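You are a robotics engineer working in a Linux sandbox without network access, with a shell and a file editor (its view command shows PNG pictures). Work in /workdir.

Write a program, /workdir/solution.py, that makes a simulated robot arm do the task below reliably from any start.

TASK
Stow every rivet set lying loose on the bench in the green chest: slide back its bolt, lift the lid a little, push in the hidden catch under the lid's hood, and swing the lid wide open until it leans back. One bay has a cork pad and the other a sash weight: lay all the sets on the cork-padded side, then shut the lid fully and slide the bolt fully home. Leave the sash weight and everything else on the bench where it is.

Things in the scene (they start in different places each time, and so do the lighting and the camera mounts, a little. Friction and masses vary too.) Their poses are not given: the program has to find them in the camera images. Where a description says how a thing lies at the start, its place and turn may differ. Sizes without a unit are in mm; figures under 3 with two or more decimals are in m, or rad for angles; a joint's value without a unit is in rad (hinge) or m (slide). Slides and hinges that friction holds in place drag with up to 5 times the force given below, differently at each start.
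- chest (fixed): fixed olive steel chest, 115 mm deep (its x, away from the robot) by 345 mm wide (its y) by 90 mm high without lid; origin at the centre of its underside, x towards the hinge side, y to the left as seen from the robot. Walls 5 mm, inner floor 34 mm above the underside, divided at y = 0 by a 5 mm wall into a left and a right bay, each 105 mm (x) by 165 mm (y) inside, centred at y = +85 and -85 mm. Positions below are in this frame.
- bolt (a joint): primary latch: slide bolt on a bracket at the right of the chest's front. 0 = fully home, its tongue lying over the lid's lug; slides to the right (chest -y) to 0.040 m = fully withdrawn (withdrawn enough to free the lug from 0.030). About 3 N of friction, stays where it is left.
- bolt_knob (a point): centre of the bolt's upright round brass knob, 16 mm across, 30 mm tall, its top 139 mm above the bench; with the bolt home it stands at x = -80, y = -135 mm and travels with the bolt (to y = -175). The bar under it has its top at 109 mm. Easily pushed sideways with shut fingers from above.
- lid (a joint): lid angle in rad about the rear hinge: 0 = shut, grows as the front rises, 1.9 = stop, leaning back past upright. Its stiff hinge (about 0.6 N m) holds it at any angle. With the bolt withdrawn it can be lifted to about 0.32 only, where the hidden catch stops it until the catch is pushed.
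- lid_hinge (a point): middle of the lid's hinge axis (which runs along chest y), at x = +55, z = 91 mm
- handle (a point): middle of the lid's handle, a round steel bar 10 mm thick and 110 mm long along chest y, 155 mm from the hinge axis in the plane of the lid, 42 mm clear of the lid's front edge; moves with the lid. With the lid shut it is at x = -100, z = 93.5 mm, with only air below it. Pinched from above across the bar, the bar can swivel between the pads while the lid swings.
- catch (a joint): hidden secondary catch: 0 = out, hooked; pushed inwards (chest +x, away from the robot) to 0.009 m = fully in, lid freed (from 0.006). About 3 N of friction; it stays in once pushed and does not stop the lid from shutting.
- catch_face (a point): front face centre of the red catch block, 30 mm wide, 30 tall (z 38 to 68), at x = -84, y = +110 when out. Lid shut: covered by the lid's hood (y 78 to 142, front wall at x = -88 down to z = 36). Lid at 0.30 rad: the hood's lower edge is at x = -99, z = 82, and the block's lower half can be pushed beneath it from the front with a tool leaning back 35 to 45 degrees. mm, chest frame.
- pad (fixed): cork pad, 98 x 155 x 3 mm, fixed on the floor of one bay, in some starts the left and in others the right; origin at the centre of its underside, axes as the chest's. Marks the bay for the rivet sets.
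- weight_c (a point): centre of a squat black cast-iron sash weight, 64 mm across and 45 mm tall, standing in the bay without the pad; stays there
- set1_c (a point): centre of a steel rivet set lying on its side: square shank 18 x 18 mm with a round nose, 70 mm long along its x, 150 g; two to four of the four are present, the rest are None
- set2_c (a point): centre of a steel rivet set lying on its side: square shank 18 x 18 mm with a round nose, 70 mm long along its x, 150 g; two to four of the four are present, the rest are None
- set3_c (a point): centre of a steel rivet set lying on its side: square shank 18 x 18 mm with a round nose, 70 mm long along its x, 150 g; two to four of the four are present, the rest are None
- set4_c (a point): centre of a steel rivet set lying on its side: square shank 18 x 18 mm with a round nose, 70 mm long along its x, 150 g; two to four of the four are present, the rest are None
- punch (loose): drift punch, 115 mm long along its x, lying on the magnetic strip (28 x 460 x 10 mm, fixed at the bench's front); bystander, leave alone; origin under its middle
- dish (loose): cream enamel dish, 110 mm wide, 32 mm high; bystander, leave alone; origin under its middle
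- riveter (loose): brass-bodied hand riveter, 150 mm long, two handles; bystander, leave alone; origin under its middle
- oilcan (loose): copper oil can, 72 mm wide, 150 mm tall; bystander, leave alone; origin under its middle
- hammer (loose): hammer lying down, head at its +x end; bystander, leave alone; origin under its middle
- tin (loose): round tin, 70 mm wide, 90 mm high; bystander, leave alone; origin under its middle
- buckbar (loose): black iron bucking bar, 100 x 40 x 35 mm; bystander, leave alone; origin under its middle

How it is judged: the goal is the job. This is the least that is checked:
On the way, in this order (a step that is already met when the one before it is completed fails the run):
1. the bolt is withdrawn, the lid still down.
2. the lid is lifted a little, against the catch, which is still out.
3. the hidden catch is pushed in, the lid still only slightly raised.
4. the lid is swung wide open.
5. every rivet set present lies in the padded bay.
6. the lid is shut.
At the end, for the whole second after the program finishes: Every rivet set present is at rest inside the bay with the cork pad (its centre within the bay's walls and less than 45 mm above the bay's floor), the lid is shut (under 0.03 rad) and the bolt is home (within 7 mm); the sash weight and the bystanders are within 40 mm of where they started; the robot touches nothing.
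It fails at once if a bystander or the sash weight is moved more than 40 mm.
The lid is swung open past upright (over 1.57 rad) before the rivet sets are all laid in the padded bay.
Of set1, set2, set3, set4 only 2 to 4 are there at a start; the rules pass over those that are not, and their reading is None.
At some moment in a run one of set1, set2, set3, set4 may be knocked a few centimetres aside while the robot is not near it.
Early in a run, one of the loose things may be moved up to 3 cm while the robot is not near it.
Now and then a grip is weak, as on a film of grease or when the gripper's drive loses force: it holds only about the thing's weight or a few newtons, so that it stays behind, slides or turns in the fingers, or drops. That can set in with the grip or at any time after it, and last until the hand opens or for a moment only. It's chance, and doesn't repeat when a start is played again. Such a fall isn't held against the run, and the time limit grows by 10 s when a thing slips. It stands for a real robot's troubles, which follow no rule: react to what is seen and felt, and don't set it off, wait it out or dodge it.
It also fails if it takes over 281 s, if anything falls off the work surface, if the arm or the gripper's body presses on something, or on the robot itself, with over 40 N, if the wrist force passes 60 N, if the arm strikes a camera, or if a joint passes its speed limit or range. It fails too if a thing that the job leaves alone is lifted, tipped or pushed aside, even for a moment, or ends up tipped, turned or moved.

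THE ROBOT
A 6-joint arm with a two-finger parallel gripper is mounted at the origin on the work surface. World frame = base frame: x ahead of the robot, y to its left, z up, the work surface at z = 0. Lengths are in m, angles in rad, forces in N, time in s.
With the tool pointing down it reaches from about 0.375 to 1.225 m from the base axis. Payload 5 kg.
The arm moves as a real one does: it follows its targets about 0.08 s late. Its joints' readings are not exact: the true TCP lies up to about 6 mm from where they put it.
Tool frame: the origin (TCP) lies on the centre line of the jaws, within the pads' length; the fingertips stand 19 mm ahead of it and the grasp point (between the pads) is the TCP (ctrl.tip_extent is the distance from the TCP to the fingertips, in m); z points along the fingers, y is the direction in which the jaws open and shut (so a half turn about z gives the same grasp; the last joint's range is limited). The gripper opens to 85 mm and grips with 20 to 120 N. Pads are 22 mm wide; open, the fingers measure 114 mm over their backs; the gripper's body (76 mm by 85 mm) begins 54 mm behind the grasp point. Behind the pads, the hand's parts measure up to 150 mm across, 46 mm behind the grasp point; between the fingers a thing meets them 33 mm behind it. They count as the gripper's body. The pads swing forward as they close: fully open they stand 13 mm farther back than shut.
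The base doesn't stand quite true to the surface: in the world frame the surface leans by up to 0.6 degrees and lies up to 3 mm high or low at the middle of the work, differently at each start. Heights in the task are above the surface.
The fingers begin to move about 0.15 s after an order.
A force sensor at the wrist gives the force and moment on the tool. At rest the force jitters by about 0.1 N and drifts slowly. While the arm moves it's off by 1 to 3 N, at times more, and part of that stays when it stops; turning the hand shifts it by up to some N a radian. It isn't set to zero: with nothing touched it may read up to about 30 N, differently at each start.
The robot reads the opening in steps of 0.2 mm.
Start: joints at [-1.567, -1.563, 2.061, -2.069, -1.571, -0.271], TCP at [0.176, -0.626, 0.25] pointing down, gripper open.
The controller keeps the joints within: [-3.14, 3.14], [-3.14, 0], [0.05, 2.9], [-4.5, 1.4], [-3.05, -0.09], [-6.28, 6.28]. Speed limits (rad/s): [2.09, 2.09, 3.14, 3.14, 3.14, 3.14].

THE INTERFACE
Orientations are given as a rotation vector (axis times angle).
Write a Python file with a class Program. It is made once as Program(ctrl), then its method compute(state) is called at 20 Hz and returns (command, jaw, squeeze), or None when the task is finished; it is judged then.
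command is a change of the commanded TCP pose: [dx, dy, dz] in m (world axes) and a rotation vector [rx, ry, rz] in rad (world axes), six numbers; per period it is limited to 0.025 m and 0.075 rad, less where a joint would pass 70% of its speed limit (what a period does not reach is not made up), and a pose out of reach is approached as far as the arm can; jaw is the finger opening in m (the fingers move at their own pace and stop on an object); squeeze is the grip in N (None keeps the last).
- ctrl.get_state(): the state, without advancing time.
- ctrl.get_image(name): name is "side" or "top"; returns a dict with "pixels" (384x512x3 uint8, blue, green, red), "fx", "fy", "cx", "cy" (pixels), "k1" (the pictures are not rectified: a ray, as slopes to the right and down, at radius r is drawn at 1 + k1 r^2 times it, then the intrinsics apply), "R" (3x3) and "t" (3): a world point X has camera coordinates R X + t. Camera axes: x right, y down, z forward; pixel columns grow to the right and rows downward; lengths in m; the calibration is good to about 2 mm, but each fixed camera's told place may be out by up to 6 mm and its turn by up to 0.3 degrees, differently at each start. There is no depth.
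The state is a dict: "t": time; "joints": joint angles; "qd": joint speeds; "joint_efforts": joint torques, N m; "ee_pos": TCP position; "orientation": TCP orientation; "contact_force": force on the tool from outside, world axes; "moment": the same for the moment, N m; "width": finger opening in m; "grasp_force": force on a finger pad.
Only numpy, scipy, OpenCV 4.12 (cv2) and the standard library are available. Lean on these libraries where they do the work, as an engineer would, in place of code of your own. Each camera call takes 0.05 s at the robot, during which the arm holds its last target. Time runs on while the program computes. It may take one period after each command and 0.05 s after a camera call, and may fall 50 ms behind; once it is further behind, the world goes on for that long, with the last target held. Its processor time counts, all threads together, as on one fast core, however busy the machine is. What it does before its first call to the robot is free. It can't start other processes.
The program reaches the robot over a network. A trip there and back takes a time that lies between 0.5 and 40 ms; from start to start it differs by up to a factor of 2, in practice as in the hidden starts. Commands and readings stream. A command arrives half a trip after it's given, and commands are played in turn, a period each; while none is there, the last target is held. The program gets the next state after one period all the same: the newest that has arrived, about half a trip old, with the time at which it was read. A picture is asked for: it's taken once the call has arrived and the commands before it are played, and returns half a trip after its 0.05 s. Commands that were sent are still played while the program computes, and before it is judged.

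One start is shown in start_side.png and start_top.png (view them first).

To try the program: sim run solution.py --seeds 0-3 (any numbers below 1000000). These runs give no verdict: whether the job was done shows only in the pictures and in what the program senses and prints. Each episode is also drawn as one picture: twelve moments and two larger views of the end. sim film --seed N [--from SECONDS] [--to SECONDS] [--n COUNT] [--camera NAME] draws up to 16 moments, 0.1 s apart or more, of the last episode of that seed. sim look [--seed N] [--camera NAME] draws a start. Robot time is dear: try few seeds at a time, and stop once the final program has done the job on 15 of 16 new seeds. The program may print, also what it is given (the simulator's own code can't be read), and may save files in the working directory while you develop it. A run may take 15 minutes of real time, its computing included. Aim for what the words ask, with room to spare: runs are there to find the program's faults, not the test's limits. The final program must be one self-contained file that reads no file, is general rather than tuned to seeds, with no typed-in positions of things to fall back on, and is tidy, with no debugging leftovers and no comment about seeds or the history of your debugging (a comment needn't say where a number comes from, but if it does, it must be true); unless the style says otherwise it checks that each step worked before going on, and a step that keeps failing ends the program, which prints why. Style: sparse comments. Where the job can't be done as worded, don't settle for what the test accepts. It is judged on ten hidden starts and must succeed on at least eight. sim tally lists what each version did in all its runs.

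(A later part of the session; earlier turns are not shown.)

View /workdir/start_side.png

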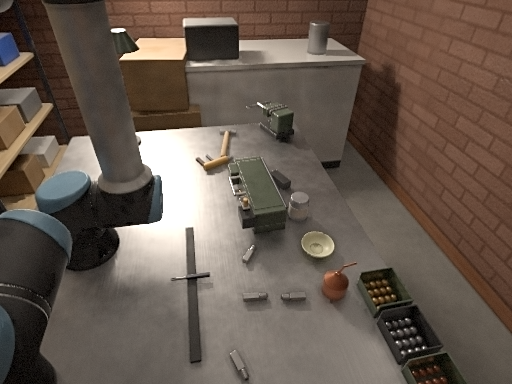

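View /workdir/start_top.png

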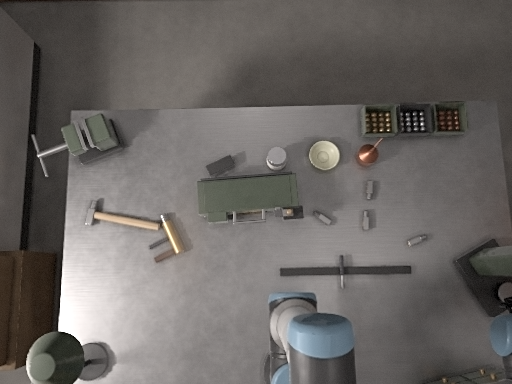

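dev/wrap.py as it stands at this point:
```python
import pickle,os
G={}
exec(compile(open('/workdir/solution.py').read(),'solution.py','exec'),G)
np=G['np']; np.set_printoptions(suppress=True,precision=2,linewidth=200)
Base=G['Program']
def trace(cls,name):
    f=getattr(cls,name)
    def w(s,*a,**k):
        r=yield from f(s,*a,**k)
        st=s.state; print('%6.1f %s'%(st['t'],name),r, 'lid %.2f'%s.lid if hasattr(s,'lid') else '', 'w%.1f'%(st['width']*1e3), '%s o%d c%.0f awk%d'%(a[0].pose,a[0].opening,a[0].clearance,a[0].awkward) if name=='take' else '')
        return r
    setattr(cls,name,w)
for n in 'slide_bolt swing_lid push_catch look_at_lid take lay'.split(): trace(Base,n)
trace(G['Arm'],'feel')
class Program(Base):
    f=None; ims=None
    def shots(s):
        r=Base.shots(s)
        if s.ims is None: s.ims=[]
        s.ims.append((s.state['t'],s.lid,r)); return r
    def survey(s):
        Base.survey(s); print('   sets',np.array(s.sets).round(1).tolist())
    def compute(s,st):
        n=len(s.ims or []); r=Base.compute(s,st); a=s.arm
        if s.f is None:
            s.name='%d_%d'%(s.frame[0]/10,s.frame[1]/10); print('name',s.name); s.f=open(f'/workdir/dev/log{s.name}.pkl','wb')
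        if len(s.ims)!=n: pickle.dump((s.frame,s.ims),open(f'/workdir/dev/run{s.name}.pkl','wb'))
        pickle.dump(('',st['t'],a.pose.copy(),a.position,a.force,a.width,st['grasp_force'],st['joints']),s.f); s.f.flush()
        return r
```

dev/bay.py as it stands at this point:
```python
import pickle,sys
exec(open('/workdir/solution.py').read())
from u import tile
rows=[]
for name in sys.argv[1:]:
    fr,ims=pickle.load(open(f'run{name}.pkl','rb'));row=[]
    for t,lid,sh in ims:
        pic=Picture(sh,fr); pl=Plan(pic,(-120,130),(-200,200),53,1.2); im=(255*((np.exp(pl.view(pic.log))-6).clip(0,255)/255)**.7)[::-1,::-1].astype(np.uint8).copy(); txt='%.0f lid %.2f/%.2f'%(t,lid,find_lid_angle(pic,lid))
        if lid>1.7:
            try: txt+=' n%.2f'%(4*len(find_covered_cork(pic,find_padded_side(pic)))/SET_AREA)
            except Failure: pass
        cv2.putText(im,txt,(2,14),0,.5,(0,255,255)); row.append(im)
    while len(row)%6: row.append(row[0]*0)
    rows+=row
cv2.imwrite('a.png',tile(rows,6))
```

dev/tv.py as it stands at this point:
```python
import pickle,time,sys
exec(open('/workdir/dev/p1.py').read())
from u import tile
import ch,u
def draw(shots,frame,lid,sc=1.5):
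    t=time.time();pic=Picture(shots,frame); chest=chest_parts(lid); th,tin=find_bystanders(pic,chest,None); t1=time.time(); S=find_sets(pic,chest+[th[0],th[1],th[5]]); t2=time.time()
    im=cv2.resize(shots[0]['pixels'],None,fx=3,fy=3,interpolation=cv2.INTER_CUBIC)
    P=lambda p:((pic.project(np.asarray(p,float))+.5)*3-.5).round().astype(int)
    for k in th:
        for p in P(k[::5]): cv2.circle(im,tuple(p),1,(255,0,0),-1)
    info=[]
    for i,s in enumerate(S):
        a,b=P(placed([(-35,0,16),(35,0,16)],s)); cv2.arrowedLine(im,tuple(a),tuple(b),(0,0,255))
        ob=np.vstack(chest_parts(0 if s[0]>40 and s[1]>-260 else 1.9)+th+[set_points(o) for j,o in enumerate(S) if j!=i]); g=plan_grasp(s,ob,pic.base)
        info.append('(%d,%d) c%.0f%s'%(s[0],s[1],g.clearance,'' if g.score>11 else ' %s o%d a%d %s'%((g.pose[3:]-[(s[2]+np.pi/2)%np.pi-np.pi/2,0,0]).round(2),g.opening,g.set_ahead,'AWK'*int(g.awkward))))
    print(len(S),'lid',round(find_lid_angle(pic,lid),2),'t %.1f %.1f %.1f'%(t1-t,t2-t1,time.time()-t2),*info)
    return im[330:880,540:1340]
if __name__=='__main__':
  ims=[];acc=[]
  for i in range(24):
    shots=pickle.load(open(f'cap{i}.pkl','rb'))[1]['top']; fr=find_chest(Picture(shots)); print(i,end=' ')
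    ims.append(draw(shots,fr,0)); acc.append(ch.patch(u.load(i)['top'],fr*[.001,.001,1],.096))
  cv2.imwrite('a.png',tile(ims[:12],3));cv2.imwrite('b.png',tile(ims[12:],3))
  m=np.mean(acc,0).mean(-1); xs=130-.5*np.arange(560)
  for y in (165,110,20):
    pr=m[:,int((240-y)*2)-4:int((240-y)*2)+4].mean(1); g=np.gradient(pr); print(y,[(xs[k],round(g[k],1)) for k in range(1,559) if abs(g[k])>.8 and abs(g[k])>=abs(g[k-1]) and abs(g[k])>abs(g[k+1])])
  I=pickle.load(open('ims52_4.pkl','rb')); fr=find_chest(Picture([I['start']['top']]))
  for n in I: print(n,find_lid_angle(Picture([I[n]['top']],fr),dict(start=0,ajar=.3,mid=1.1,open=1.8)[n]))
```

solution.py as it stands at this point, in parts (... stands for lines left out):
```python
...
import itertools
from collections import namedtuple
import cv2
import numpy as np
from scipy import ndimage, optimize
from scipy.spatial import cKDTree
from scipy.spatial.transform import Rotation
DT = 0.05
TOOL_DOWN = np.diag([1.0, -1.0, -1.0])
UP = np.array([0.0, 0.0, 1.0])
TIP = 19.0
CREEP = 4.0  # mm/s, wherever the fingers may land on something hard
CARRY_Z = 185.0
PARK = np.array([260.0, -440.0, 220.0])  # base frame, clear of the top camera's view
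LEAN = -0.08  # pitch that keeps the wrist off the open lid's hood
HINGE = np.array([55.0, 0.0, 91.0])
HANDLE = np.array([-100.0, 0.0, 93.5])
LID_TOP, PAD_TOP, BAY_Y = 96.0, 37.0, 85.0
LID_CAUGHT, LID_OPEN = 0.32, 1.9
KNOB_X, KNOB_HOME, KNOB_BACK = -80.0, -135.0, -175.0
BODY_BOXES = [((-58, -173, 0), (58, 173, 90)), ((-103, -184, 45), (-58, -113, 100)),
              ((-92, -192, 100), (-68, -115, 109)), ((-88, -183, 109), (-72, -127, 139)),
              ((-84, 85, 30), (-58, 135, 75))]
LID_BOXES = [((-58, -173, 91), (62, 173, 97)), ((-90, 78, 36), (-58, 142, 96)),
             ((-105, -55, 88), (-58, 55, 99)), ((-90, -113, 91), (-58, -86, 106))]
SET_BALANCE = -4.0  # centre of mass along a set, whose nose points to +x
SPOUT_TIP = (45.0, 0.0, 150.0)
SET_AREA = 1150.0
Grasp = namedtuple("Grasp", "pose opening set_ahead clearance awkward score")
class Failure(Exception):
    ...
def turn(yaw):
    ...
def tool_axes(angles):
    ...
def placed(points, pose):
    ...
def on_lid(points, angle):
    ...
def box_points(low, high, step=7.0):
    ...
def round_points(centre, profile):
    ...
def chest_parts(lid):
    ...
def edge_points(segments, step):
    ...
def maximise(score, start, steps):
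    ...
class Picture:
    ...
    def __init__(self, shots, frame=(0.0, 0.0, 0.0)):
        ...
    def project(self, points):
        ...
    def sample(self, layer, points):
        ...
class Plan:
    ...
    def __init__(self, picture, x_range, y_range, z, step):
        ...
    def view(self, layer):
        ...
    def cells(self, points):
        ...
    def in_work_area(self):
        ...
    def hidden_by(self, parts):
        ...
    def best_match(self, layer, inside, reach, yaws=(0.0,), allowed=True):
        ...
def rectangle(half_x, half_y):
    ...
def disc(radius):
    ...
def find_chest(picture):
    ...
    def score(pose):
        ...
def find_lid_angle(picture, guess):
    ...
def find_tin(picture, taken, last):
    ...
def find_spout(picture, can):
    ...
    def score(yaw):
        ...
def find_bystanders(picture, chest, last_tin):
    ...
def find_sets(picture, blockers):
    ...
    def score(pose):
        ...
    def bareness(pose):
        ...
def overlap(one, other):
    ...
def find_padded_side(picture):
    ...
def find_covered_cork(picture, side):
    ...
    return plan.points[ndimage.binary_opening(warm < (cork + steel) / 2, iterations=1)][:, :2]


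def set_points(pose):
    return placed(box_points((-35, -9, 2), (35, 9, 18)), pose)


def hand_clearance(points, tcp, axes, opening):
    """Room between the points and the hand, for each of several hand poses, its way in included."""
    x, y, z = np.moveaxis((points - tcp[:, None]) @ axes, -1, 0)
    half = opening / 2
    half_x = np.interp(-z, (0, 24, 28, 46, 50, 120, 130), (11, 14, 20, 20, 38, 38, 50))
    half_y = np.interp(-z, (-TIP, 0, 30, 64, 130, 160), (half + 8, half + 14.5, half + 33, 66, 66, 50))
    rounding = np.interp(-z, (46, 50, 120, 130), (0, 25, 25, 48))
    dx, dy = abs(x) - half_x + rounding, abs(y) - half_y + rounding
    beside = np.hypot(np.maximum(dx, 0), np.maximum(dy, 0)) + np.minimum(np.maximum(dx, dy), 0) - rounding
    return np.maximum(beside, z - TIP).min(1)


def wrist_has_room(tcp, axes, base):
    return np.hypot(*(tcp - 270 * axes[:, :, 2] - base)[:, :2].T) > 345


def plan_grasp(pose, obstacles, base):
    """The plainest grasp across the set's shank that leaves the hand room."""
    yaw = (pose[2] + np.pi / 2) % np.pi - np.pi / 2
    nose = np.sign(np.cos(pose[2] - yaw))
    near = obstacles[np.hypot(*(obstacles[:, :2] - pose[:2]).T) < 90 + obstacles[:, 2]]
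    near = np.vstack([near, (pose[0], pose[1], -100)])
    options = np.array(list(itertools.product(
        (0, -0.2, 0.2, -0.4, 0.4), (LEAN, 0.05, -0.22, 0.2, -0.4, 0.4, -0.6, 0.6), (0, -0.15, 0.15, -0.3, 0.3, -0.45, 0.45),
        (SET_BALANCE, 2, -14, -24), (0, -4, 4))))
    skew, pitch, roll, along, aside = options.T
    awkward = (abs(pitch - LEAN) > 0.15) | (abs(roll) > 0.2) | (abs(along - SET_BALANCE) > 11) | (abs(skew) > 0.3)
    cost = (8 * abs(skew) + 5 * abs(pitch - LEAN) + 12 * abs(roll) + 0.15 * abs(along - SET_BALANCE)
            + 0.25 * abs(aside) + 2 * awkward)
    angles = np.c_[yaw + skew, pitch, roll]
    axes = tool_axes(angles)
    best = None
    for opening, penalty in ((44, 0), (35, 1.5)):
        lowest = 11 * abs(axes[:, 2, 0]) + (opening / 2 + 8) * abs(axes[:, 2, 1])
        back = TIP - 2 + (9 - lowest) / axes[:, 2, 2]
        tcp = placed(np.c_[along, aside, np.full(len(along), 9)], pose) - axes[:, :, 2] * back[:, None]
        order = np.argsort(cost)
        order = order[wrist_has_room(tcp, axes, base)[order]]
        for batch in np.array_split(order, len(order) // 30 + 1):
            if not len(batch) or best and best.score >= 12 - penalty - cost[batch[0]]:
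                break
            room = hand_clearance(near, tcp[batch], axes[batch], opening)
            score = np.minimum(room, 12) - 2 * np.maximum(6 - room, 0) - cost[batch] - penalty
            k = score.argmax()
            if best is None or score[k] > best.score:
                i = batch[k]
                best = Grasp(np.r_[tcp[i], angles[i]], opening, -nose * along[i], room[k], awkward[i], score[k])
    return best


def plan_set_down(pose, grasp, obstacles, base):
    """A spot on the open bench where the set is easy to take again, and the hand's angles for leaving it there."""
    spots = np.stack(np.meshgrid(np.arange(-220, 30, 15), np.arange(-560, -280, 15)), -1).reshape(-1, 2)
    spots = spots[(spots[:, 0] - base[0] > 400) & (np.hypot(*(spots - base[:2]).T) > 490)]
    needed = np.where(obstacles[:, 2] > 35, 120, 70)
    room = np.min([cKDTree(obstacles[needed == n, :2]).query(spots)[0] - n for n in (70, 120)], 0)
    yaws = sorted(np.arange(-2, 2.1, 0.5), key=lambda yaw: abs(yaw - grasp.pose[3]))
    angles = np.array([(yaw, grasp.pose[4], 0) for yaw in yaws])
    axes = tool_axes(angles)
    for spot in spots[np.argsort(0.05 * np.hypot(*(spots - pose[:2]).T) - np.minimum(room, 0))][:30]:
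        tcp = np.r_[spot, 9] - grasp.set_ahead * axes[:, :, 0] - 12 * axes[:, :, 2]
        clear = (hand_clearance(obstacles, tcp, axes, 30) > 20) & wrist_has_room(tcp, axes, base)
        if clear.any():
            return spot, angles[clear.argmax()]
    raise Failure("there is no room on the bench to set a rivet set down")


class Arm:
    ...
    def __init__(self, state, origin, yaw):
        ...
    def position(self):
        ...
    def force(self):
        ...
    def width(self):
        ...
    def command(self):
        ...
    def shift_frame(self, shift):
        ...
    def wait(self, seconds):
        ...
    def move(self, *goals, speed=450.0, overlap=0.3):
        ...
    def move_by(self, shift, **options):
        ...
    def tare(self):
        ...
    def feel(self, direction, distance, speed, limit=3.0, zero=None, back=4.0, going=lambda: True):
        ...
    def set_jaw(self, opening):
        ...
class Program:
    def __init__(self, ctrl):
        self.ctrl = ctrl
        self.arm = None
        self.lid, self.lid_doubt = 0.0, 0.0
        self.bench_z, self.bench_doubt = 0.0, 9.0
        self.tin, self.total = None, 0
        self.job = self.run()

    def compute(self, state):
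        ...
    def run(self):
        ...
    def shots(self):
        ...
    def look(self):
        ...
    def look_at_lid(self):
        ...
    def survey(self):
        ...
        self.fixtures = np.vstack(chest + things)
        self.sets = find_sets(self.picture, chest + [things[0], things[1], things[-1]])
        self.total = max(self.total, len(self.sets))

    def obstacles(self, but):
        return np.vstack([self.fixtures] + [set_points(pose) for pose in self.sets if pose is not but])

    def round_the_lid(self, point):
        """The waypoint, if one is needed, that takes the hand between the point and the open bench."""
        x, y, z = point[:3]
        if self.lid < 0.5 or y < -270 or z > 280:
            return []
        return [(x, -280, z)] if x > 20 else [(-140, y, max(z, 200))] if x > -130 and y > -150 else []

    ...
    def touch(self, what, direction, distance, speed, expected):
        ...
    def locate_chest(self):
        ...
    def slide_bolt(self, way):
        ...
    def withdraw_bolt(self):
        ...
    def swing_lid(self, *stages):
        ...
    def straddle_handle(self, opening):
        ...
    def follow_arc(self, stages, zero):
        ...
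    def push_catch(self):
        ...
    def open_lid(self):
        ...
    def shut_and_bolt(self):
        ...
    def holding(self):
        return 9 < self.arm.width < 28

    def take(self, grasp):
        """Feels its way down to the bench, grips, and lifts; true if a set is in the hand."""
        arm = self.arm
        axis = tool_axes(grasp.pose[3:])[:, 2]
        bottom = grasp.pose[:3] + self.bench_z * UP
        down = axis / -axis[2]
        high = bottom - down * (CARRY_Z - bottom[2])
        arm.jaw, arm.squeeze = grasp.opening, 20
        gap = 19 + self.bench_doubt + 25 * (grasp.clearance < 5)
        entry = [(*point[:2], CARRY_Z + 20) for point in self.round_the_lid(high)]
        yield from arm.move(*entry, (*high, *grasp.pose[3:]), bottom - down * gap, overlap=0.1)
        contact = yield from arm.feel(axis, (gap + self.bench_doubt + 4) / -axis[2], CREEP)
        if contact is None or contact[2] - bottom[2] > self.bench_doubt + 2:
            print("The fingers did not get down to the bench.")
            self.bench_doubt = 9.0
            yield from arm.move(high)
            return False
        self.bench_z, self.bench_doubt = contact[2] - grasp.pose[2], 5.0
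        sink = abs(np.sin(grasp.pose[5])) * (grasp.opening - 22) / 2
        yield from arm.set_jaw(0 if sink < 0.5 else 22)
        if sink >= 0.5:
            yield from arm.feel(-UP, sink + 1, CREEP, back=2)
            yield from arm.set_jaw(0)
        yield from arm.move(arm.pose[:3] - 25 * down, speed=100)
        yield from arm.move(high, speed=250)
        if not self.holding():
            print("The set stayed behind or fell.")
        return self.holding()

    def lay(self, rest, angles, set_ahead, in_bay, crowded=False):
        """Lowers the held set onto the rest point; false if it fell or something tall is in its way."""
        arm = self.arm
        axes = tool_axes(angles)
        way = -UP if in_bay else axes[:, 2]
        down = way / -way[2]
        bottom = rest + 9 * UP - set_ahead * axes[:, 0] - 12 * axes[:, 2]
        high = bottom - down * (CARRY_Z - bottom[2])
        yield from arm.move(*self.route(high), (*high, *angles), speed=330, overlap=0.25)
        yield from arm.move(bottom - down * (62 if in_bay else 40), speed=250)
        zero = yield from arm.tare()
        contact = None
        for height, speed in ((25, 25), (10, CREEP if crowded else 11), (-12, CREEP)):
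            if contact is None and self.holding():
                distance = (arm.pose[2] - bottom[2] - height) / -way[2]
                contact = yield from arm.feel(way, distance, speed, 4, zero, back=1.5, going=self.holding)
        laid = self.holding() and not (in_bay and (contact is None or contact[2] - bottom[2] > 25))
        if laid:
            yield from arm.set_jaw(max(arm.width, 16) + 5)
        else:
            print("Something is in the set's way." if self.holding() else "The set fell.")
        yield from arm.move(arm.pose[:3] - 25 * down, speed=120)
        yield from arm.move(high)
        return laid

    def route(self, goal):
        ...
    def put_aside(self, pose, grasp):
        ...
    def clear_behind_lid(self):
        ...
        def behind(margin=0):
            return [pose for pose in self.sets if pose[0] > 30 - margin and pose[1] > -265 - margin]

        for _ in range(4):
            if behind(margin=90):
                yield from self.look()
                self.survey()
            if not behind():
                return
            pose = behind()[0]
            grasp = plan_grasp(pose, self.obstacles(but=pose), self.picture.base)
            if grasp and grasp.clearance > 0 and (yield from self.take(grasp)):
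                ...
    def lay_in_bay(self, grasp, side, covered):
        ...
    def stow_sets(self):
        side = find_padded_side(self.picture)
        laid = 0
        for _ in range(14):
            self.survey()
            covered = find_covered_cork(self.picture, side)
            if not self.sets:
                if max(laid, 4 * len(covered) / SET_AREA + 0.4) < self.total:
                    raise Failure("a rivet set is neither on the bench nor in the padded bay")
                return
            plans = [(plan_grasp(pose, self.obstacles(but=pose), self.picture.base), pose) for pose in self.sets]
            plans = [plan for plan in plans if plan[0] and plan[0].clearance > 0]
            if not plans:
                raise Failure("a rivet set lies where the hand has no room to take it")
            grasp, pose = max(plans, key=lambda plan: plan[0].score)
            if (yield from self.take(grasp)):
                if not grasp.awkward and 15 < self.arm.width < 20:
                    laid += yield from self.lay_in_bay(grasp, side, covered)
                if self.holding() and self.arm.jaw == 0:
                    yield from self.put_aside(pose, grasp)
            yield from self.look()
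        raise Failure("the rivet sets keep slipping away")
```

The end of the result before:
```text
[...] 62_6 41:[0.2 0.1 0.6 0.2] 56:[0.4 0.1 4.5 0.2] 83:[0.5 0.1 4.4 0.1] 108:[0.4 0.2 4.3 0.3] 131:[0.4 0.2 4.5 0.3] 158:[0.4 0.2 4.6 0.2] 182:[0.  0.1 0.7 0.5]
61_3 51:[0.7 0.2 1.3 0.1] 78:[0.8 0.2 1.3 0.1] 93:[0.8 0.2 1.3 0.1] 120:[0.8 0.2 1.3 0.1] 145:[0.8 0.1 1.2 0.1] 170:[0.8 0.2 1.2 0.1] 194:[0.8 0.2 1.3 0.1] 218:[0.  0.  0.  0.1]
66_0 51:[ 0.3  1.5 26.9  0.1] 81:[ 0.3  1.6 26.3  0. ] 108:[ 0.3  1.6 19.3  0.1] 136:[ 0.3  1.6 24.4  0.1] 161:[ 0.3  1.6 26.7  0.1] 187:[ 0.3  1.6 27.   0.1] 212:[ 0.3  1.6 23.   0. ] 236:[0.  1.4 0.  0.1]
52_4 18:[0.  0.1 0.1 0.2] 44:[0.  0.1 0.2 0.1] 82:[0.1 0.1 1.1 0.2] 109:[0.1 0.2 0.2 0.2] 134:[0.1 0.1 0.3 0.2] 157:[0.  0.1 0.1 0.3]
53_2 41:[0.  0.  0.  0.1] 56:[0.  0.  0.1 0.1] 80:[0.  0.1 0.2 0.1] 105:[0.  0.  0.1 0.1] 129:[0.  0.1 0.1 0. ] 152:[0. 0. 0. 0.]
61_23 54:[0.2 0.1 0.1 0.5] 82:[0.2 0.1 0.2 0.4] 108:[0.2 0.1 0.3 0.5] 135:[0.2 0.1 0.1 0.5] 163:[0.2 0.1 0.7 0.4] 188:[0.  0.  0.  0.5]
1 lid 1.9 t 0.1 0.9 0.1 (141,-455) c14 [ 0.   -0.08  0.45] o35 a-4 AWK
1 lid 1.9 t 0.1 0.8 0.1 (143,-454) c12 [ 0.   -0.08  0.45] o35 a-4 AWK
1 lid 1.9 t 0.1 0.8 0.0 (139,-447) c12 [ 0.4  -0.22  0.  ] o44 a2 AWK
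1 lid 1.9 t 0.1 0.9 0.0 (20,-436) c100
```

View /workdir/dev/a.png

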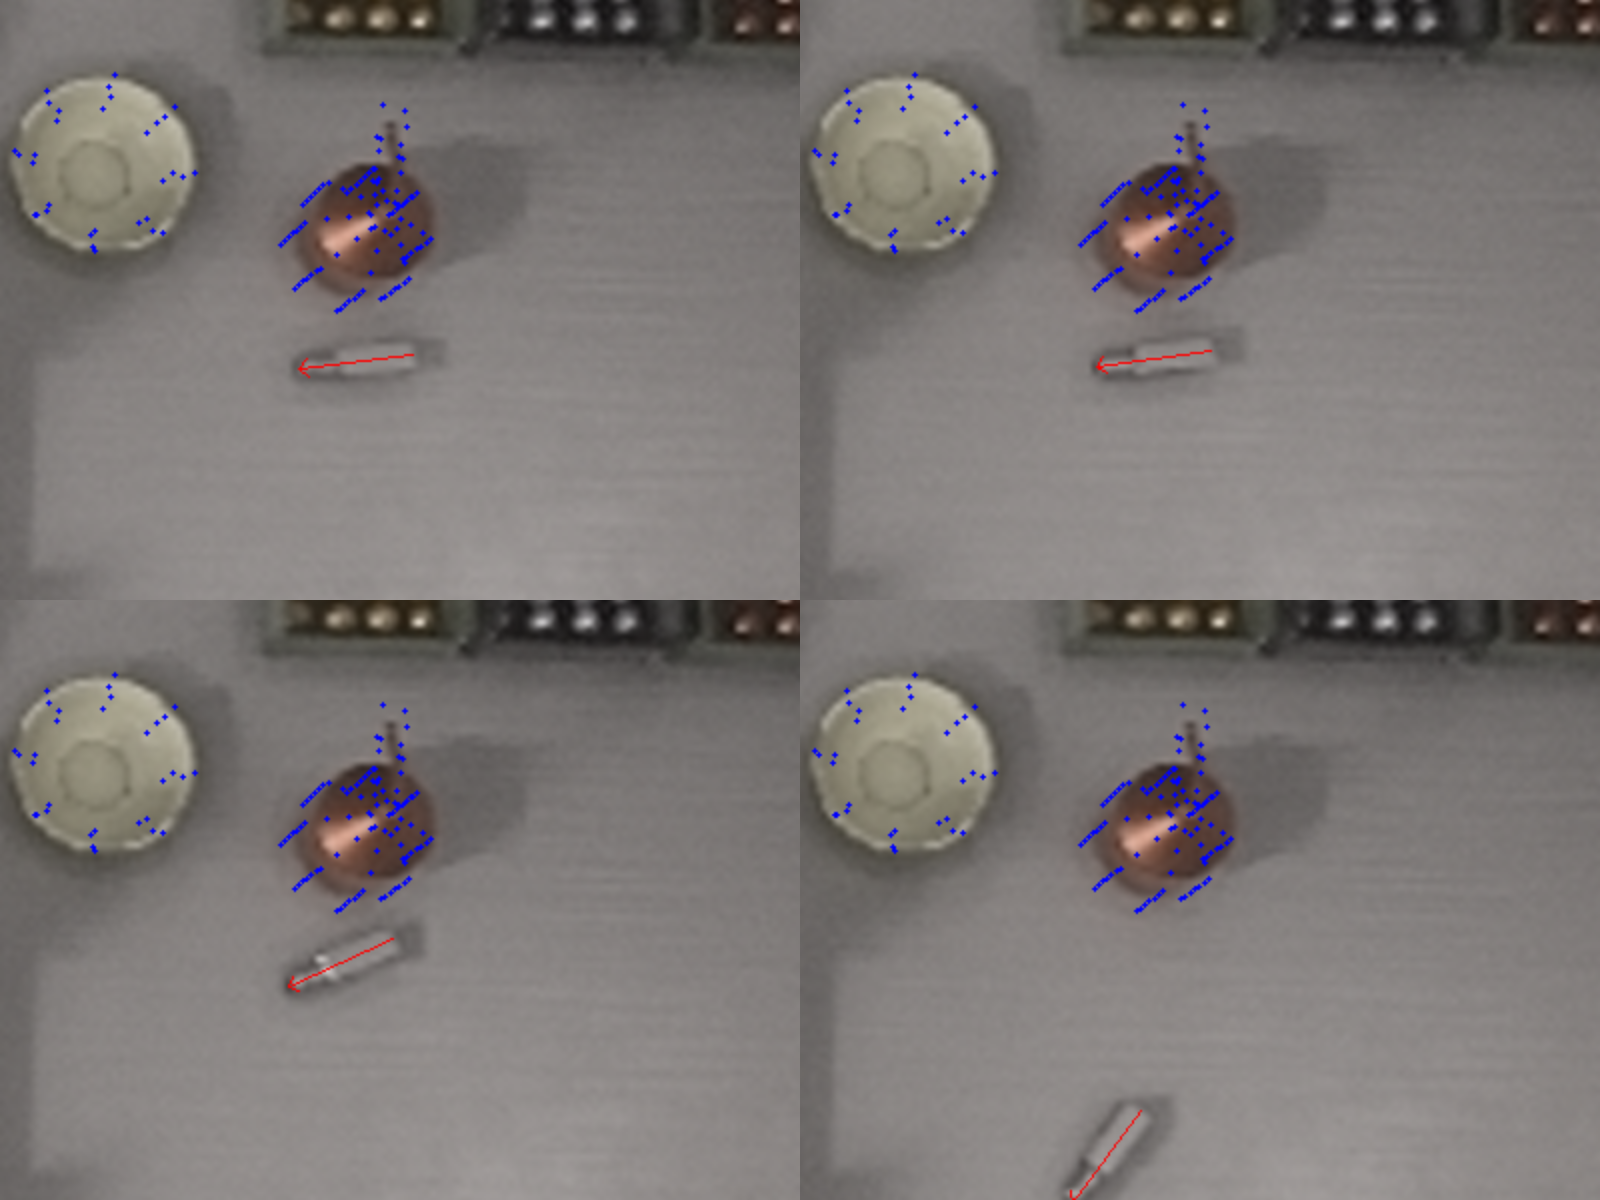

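```bash
cd /workdir; python3 - <<'E'
exec(open('/workdir/dev/ed.py').read())
between("def plan_grasp","def plan_set_down",'''def grasp_options():
    """Rows of skew, pitch, roll, offsets along and across the set, opening and cost, cheapest first."""
    pitches, asides = (LEAN, 0.05, -0.22, 0.2, -0.4, 0.4, -0.6, 0.6), (0, -4, 4)
    across = itertools.product((0, -0.2, 0.2, -0.4, 0.4), pitches, (0, -0.15, 0.15, -0.27, 0.27),
                               (SET_BALANCE, 2, -14, -24), asides, (44, 35))
    endwise = itertools.product((np.pi / 2,), pitches, (0,), (0,), asides, (85,))
    options = np.array([*across, *endwise])
    skew, pitch, roll, along, aside, opening = options.T
    cost = (np.minimum(8 * abs(skew), 3.5) + 5 * abs(pitch - LEAN) + 12 * abs(roll) + 0.15 * abs(along - SET_BALANCE)
            + 0.25 * abs(aside) + 1.5 * (opening < 40))
    return np.c_[options, cost][cost.argsort()]


def plan_grasp(pose, obstacles, base, missed):
    """The plainest grasp that leaves the hand room. An awkward one will not do for laying the set in the bay."""
    skew, pitch, roll, along, aside, opening, cost = grasp_options().T
    awkward = (abs(pitch - LEAN) > 0.15) | (abs(roll) > 0.2) | (abs(along - SET_BALANCE) > 11) | (abs(skew) > 0.3)
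    cost = cost + 2 * awkward
    yaw = (pose[2] + skew + np.pi / 2) % np.pi - np.pi / 2
    angles = np.c_[yaw, pitch, roll]
    axes = tool_axes(angles)
    lowest = 11 * abs(axes[:, 2, 0]) + (opening / 2 + 8) * abs(axes[:, 2, 1])
    back = TIP - pad_setback(opening) + (9 - lowest) / axes[:, 2, 2]
    tcp = placed(np.c_[along, aside, np.full(len(along), 9)], pose) - axes[:, :, 2] * back[:, None]
    for miss in missed:
        if miss.awkward and np.linalg.norm(miss.pose[:2] - pose[:2]) < 50:
            cost += 4 * (abs(angles - miss.pose[3:]).max(1) < 0.21)

    near = obstacles[np.hypot(*(obstacles[:, :2] - pose[:2]).T) < 100 + obstacles[:, 2]]
    near = np.vstack([near, (pose[0], pose[1], -100)])
    # Skewed jaws turn the set as they close, which must not sweep it into a neighbour.
    to_nose = np.c_[np.cos(pose[2] + skew), np.sin(pose[2] + skew), 0 * skew]
    swept = cKDTree(near).query([placed(np.c_[along, aside, 0 * skew + 12], pose) + to_nose * (end - along)[:, None]
                                 for end in (-30, 30)])[0].min(0)
    order = np.argsort(cost)
    order = order[(wrist_has_room(tcp, axes, base) & ((skew == 0) | (opening > 80) | (swept > 17)))[order]]
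    best = None
    for batch in np.array_split(order, len(order) // 30 + 1):
        if not len(batch) or best and best.score >= 12 - cost[batch[0]]:
            break
        room = hand_clearance(near, tcp[batch], axes[batch], opening[batch])
        score = np.minimum(room, 12) - 2 * np.maximum(6 - room, 0) - cost[batch]
        k = score.argmax()
        if best is None or score[k] > best.score:
            i = batch[k]
            set_ahead = -along[i] * np.cos(pose[2] - yaw[i])
            best = Grasp(np.r_[tcp[i], angles[i]], opening[i], set_ahead, room[k], awkward[i], score[k])
    return best


''')
rep("    return np.c_[options, cost][cost.argsort()]","    return np.c_[options, cost]"); rep(", opening and cost, cheapest first.",", opening and cost.")
between("    half = opening / 2\n","    rounding =",'''    half_x = np.interp(-z, (0, 24, 28, 46, 50, 120, 130), (11, 14, 20, 20, 38, 38, 50))
    fingers = np.reshape(opening, (-1, 1)) / 2 + np.interp(-z, (-TIP, 0, 30, 55, 100), (8, 14.5, 33, 33, 0))
    half_y = np.maximum(fingers, np.interp(-z, (0, 30, 64, 130, 160), (0, 50, 66, 66, 50)))
''')
rep("def hand_clearance",'''def pad_setback(opening):
    """How much farther back the pads stand than when shut."""
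    return 13 * (opening / 85) ** 2.6


def hand_clearance''')
rep("hand_clearance(obstacles, tcp, axes, 30)","hand_clearance(obstacles, tcp, axes, grasp.opening)")
rep("return 9 < self.arm.width < 28","return self.arm.width > self.arm.jaw + 4")
between("        contact = yield from arm.feel(axis, (gap","    def lay(",'''        shut = 63 if grasp.opening > 80 else 5
        advance = pad_setback(grasp.opening) - pad_setback(shut)
        contact = yield from arm.feel(axis, (gap + self.bench_doubt + 4) / -axis[2], CREEP, back=advance + 1.5)
        if contact is None or contact[2] - bottom[2] > self.bench_doubt + 2:
            print("The fingers did not get down to the bench.")
            self.bench_doubt = 9.0
        else:
            self.bench_z, self.bench_doubt = contact[2] - grasp.pose[2], 5.0
            if grasp.pose[5]:
                yield from arm.set_jaw(28)
                yield from arm.feel(-UP, 6, CREEP, back=2)
            yield from arm.set_jaw(shut)
        yield from arm.move(arm.pose[:3] - 25 * down, speed=100)
        yield from arm.move(high, speed=250)
        if not self.holding():
            print("The set stayed behind or fell.")
            self.missed.append(grasp)
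        return self.holding()

''')
rep("self.tin, self.total = None, 0","self.tin, self.total, self.missed = None, 0, []")
rep("if self.holding() and self.arm.jaw == 0:","if self.holding():")
rep("    def round_the_lid",'''    def plan(self, pose):
        grasp = plan_grasp(pose, self.obstacles(but=pose), self.picture.base, self.missed)
        return grasp if grasp and grasp.clearance > 2 else None

    def round_the_lid''')
rep("""            grasp = plan_grasp(pose, self.obstacles(but=pose), self.picture.base)
            if grasp and grasp.clearance > 0 and""","""            grasp = self.plan(pose)
            if grasp and""")
between("            plans = [(plan_grasp","            if not plans","            plans = [(grasp, pose) for pose in self.sets if (grasp := self.plan(pose))]\n")
rep("yield from arm.set_jaw(max(arm.width, 16) + 5)","yield from arm.set_jaw(max(arm.width, 16) + 5)")
save()
E
sed -i 's#/workdir/dev/p1.py#/workdir/solution.py#; s/ob,pic.base)/ob,pic.base,[])/' dev/tv.py; cd dev; OMP_NUM_THREADS=1 python3 tv.py | head -24 | grep AWK; python3 -c "
from tv import *
fr,ims=pickle.load(open('run53_11.pkl','rb'))
for k in (2,3,11): draw(ims[k][2],fr,1.9)"; cd ..;  sim run dev/wrap.py --seeds 100
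```

```text
6 3 lid 0.0 t 0.1 0.9 0.1 (-112,-334) c29 (-106,-258) c14 [ 0.   -0.22  0.  ] o44 a4  (34,-342) c12 [ 0.   -0.08 -0.27] o44 a4 AWK
7 4 lid 0.0 t 0.1 0.9 0.2 (-130,-149) c14 [ 0.   -0.6  -0.27] o44 a4 AWK (-130,-308) c36 (-105,-232) c11 [0.  0.6 0. ] o44 a-4 AWK (-48,-350) c22
8 2 lid 0.0 t 0.1 0.8 0.1 (141,-222) c17 [-1.57 -0.08  0.  ] o85 a0 AWK (-70,-349) c68
18 4 lid 0.0 t 0.1 0.8 0.1 (-47,-402) c34 (23,-405) c13 [ 0.  -0.6  0. ] o44 a14 AWK (-7,-513) c53 (-81,-246) c13 [ 0.   -0.08  0.27] o44 a4 AWK
21 4 lid 0.0 t 0.1 0.8 0.3 (-9,-302) c22 (-118,-435) c98 (-139,-90) c17 (-96,-200) c15 [ 1.57 -0.6   0.  ] o85 a0 AWK
1 lid 1.9 t 0.1 0.8 0.0 (141,-455) c13 [ 1.57 -0.22  0.  ] o85 a0 AWK
1 lid 1.9 t 0.1 0.8 0.0 (143,-454) c15 [ 1.57 -0.4   0.  ] o85 a0 AWK
1 lid 1.9 t 0.1 0.8 0.0 (139,-447) c14 [ 1.57 -0.4   0.  ] o85 a0 AWK
seed 100: ran (155.35 s, 5.98 s of it while the program computed)
  peaks (forces smoothed over 0.04 s; joint_speed as a share of its limit): {'wrist_N': 32.78, 'joint_speed': 0.67}
  printed:
       sets [[-98.5, -257.2, 1.2], [141.5, -455.9, 1.8]]
    name 53_11
       8.3 feel [-20.   100.   118.66]  w0.0 
      12.3 feel [-95.11 115.01 104.84]  w0.0 
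      15.2 feel [-20.02 197.43 105.04]  w-0.0 
      21.2 feel [ -80.13 -156.53  138.78]  w-0.0 
      21.7 slide_bolt True lid 0.00 w0.0 
      30.1 swing_lid stop lid 0.35 w38.1 
      36.5 feel [-94.14 115.8   49.69]  w-0.0 
      39.6 push_catch True lid 0.32 w0.0 
      50.0 swing_lid stop lid 1.92 w38.1 
      52.6 look_at_lid None lid 1.90 w38.1 
       sets [[-67.5, -243.5, 1.0], [141.5, -455.9, 1.8]]
      64.8 feel [ -70.86 -248.42   17.79]  w44.1 
      66.7 take True lid 1.90 w17.4 [ -71.   -248.55   18.65    0.97   -0.22    0.  ] o44 c14 awk0
      72.2 feel None  w17.4 
      73.7 feel None  w17.4 
      75.6 feel [ -7.61 110.02  60.7 ]  w17.4 
      76.9 lay True lid 1.90 w22.4 
       sets [[141.5, -455.9, 1.8]]
      90.0 feel [ 141.61 -455.87    7.82]  w85.1 
      91.8 take True lid 1.90 w69.3 [ 141.69 -455.81    8.26    0.25   -0.22    0.  ] o85 c13 awk1
      94.5 feel None  w69.3 
      96.0 feel None  w69.3 
      99.9 feel [  18.37 -455.01   15.96]  w69.3 
     101.3 lay True lid 1.90 w74.3 
       sets [[19.4, -451.6, 1.6]]
     112.4 feel [  19.57 -454.89   17.52]  w44.1 
     114.3 take True lid 1.90 w17.4 [  19.56 -454.92   17.48   -1.54   -0.08    0.  ] o44 c95 awk0
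     121.0 feel None  w17.4 
     122.5 feel None  w17.4 
     125.5 feel [ 0.92 60.01 57.37]  w17.4 
     126.7 lay True lid 1.90 w22.4 
       sets []
     145.1 swing_lid stop lid -0.04 w38.1 
     151.5 feel [ -79.8  -156.32  139.33]  w-0.0 
     152.0 slide_bolt True lid 0.00 w0.0 
     153.8 look_at_lid None lid 0.00 w0.0 
    Done: 2 rivet sets stowed, chest shut and bolted.
seed 100 drawn, picture: /workdir/pics/film_44_100.png
1 run
```

```bash
cd /workdir; cat dev/wrap.py > dev/drop.py; cat >> dev/drop.py <<'E'
W=Program
class Program(W):
    n=0; left=0
    def lay(s,rest,angles,ahead,in_bay,crowded=False):
        s.n+=in_bay; g=Base.lay(s,rest,angles,ahead,in_bay,crowded); fired=False; a=s.arm
        while True:
            try: next(g)
            except StopIteration as e: return e.value
            p=a.position
            go=in_bay and {1:p[1]>(-60 if rest[1]>0 else -215), 2:abs(p[1]-rest[1])<25 and abs(p[0])<30, 3: p[2]<100}.get(s.n,False)
            if go and not fired: fired=True; s.left=6; print('   DROP at',p)
            yield
    def compute(s,st):
        r=W.compute(s,st)
        if r and s.left: s.left-=1; r=(r[0],.028,r[2])
        return r
E
(sim run dev/drop.py --seeds 103 > dev/o1.txt &  sim run dev/drop.py --seeds 105 > dev/o2.txt & sim run dev/wrap.py --seeds 18 > dev/o3.txt; wait); cat dev/o1.txt dev/o2.txt dev/o3.txt | grep -vE "feel None|slide_bolt True|push_catch True|swing|look_at"; cd dev; python3 bay.py 64_15 53_2 62_7
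```

View /workdir/dev/a.png

```text
seed 103: ran (147.65 s, 6.88 s of it while the program computed)
  peaks (forces smoothed over 0.04 s; joint_speed as a share of its limit): {'wrist_N': 29.81, 'joint_speed': 0.63}
  printed:
       sets [[-158.4, -290.4, 2.0], [-13.9, -341.4, 5.1]]
    name 64_15
       8.9 feel [-19.98 100.   117.21]  w0.0 
      12.4 feel [-102.25  115.    104.98]  w0.0 
      16.5 feel [-20.02 179.65 104.99]  w-0.0 
      22.5 feel [ -80.14 -156.55  138.72]  w-0.0 
      37.9 feel [-93.3  115.81  49.76]  w-0.0 
       sets [[-150.9, -328.6, 2.1], [-13.9, -341.6, 5.1]]
       sets [[-13.9, -341.5, 5.1], [-151.1, -328.6, 2.1]]
      71.0 feel [ -15.63 -337.21   17.06]  w44.1 
      72.9 take True lid 1.90 w17.4 [ -15.68 -337.16   17.48   -1.18   -0.08    0.  ] o44 c21 awk0
       DROP at [-139.89  -54.41  184.93]
    The set fell.
      77.9 lay False lid 1.90 w5.0 
       sets [[-151.0, -328.6, 2.1], [-192.0, 71.6, 5.6]]
      91.2 feel [-149.26 -331.62   15.66]  w44.1 
      93.2 take True lid 1.90 w17.6 [-149.35 -331.5    17.48   -1.04   -0.08    0.  ] o44 c81 awk0
       DROP at [-24.65 106.36 184.9 ]
    The set fell.
      97.8 lay False lid 1.90 w5.0 
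       sets [[-192.1, 71.6, 5.6]]
     112.0 feel [-195.76   74.44   15.42]  w44.1 
     114.0 take True lid 1.90 w17.4 [-195.78   74.44   17.48   -0.65   -0.08    0.  ] o44 c59 awk0
       DROP at [ -7.07 110.    99.75]
    The set fell.
     118.5 lay False lid 1.90 w5.0 
       sets []
     143.5 feel [ -79.77 -155.77  139.46]  w-0.0 
    Done: 2 rivet sets stowed, chest shut and bolted.
seed 103 drawn, picture: /workdir/pics/film_47_103.png
1 run
seed 105: ran (115.28 s, 7.07 s of it while the program computed)
  peaks (forces smoothed over 0.04 s; joint_speed as a share of its limit): {'wrist_N': 36.45, 'joint_speed': 0.64}
  printed:
       sets [[-68.4, -301.5, 0.7], [-60.7, -413.3, 1.8], [122.6, -279.0, 3.4]]
    name 53_2
       7.3 feel [-19.98 100.   121.89]  w0.0 
      10.5 feel [-105.29  115.01  104.97]  w-0.0 
      14.8 feel [-20.01 177.72 105.  ]  w-0.0 
      20.8 feel [ -80.08 -157.12  138.63]  w-0.0 
      36.3 feel [-93.65 115.72  49.76]  w-0.0 
       sets [[-60.7, -413.3, 1.8], [-114.0, -278.4, 1.3], [122.6, -279.0, 3.4]]
       sets [[-60.7, -413.6, 1.8], [-114.0, -278.6, 1.3], [122.5, -279.0, 3.4]]
      67.3 feel [ -59.92 -416.82   17.95]  w44.1 
      69.2 take True lid 1.90 w17.4 [ -59.92 -416.82   17.48   -1.34   -0.08    0.  ] o44 c98 awk0
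       DROP at [ -27.   -205.88  184.9 ]
    The set fell.
      72.7 lay False lid 1.90 w5.0 
       sets [[-114.0, -278.3, 1.3], [122.5, -279.1, 3.4]]
      86.2 feel [-115.22 -282.79   17.58]  w44.1 
      88.1 take True lid 1.90 w17.4 [-115.24 -282.8    17.48    1.3    -0.08    0.  ] o44 c33 awk0
       DROP at [-17.88 -74.81 184.86]
    The set fell.
      91.6 lay False lid 1.90 w5.0 
       sets [[122.4, -279.0, 3.4]]
     103.8 feel [ 125.65 -278.09   17.64]  w44.1 
     105.7 take True lid 1.90 w17.4 [ 125.63 -278.06   17.48    0.29   -0.08    0.  ] o44 c15 awk0
       DROP at [  0.94 -51.15  99.54]
    The set fell.
     110.5 lay False lid 1.90 w5.0 
       sets []
    Giving up: a rivet set is neither on the bench nor in the padded bay.
seed 105 drawn, picture: /workdir/pics/film_45_105.png
1 run
seed 18: ran (205.18 s, 8.07 s of it while the program computed)
  peaks (forces smoothed over 0.04 s; joint_speed as a share of its limit): {'wrist_N': 28.9, 'joint_speed': 0.6}
  printed:
       sets [[-46.9, -403.0, 0.6], [24.0, -405.4, 1.5], [-7.1, -513.4, 4.0], [-81.5, -246.5, -0.0]]
    name 62_7
       7.6 feel [-19.95 100.01 121.49]  w0.0 
      11.4 feel [-97.39 115.01 104.98]  w0.0 
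      15.1 feel [-20.01 185.84 105.  ]  w-0.0 
      21.0 feel [ -80.13 -156.82  138.75]  w-0.0 
      36.5 feel [-93.18 115.83  49.77]  w-0.0 
       sets [[-65.4, -444.6, 0.3], [23.8, -405.3, 1.5], [-7.2, -513.4, 4.0], [-81.5, -246.5, 0.0]]
      63.9 feel [ -69.66 -445.97   15.28]  w44.1 
      65.8 take True lid 1.90 w17.4 [ -69.86 -445.97   17.48    0.29   -0.08    0.  ] o44 c46 awk0
      75.0 feel [ -6.99 129.38  59.17]  w17.4 
      76.3 lay True lid 1.90 w22.4 
       sets [[23.8, -405.3, 1.5], [-7.2, -513.4, 4.0], [-81.5, -246.5, 0.0]]
      89.8 feel [  -4.99 -511.02   16.29]  w44.1 
      91.7 take True lid 1.90 w17.4 [  -4.97 -510.92   17.48    0.84   -0.08    0.  ] o44 c52 awk0
     101.5 feel [ 1.01 40.62 59.26]  w17.4 
     102.7 lay True lid 1.90 w22.4 
       sets [[23.7, -405.3, 1.5], [-81.5, -246.5, -0.0]]
     116.9 feel [  23.33 -410.07   16.72]  w44.1 
     118.8 take True lid 1.90 w17.4 [  23.31 -410.01   17.48    1.48   -0.08    0.  ] o44 c98 awk0
     129.5 feel [ -7.02 100.71  58.28]  w17.4 
     130.8 lay True lid 1.90 w22.4 
       sets [[-81.5, -246.5, -0.0]]
     144.4 feel [ -86.54 -250.26   21.65]  w44.1 
     146.3 feel [ -86.81 -251.14   21.15]  w27.9 
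     148.1 take True lid 1.90 w19.3 [ -86.76 -250.9    24.85   -0.     -0.08    0.27] o44 c13 awk1
     152.8 feel [ -90.6  -319.99   25.26]  w19.3 
     154.1 lay True lid 1.90 w24.2 
       sets [[-85.6, -314.3, 6.3]]
     164.9 feel [ -90.34 -314.58   14.89]  w44.1 
     166.8 take True lid 1.90 w17.4 [ -90.31 -314.55   17.48    0.05   -0.08    0.  ] o44 c56 awk0
     175.8 feel [-6.95 69.29 57.58]  w17.4 
     177.1 lay True lid 1.90 w22.4 
       sets []
     201.3 feel [ -79.78 -156.39  139.44]  w-0.0 
    Done: 4 rivet sets stowed, chest shut and bolted.
seed 18 drawn, picture: /workdir/pics/film_46_18.png
1 run
```

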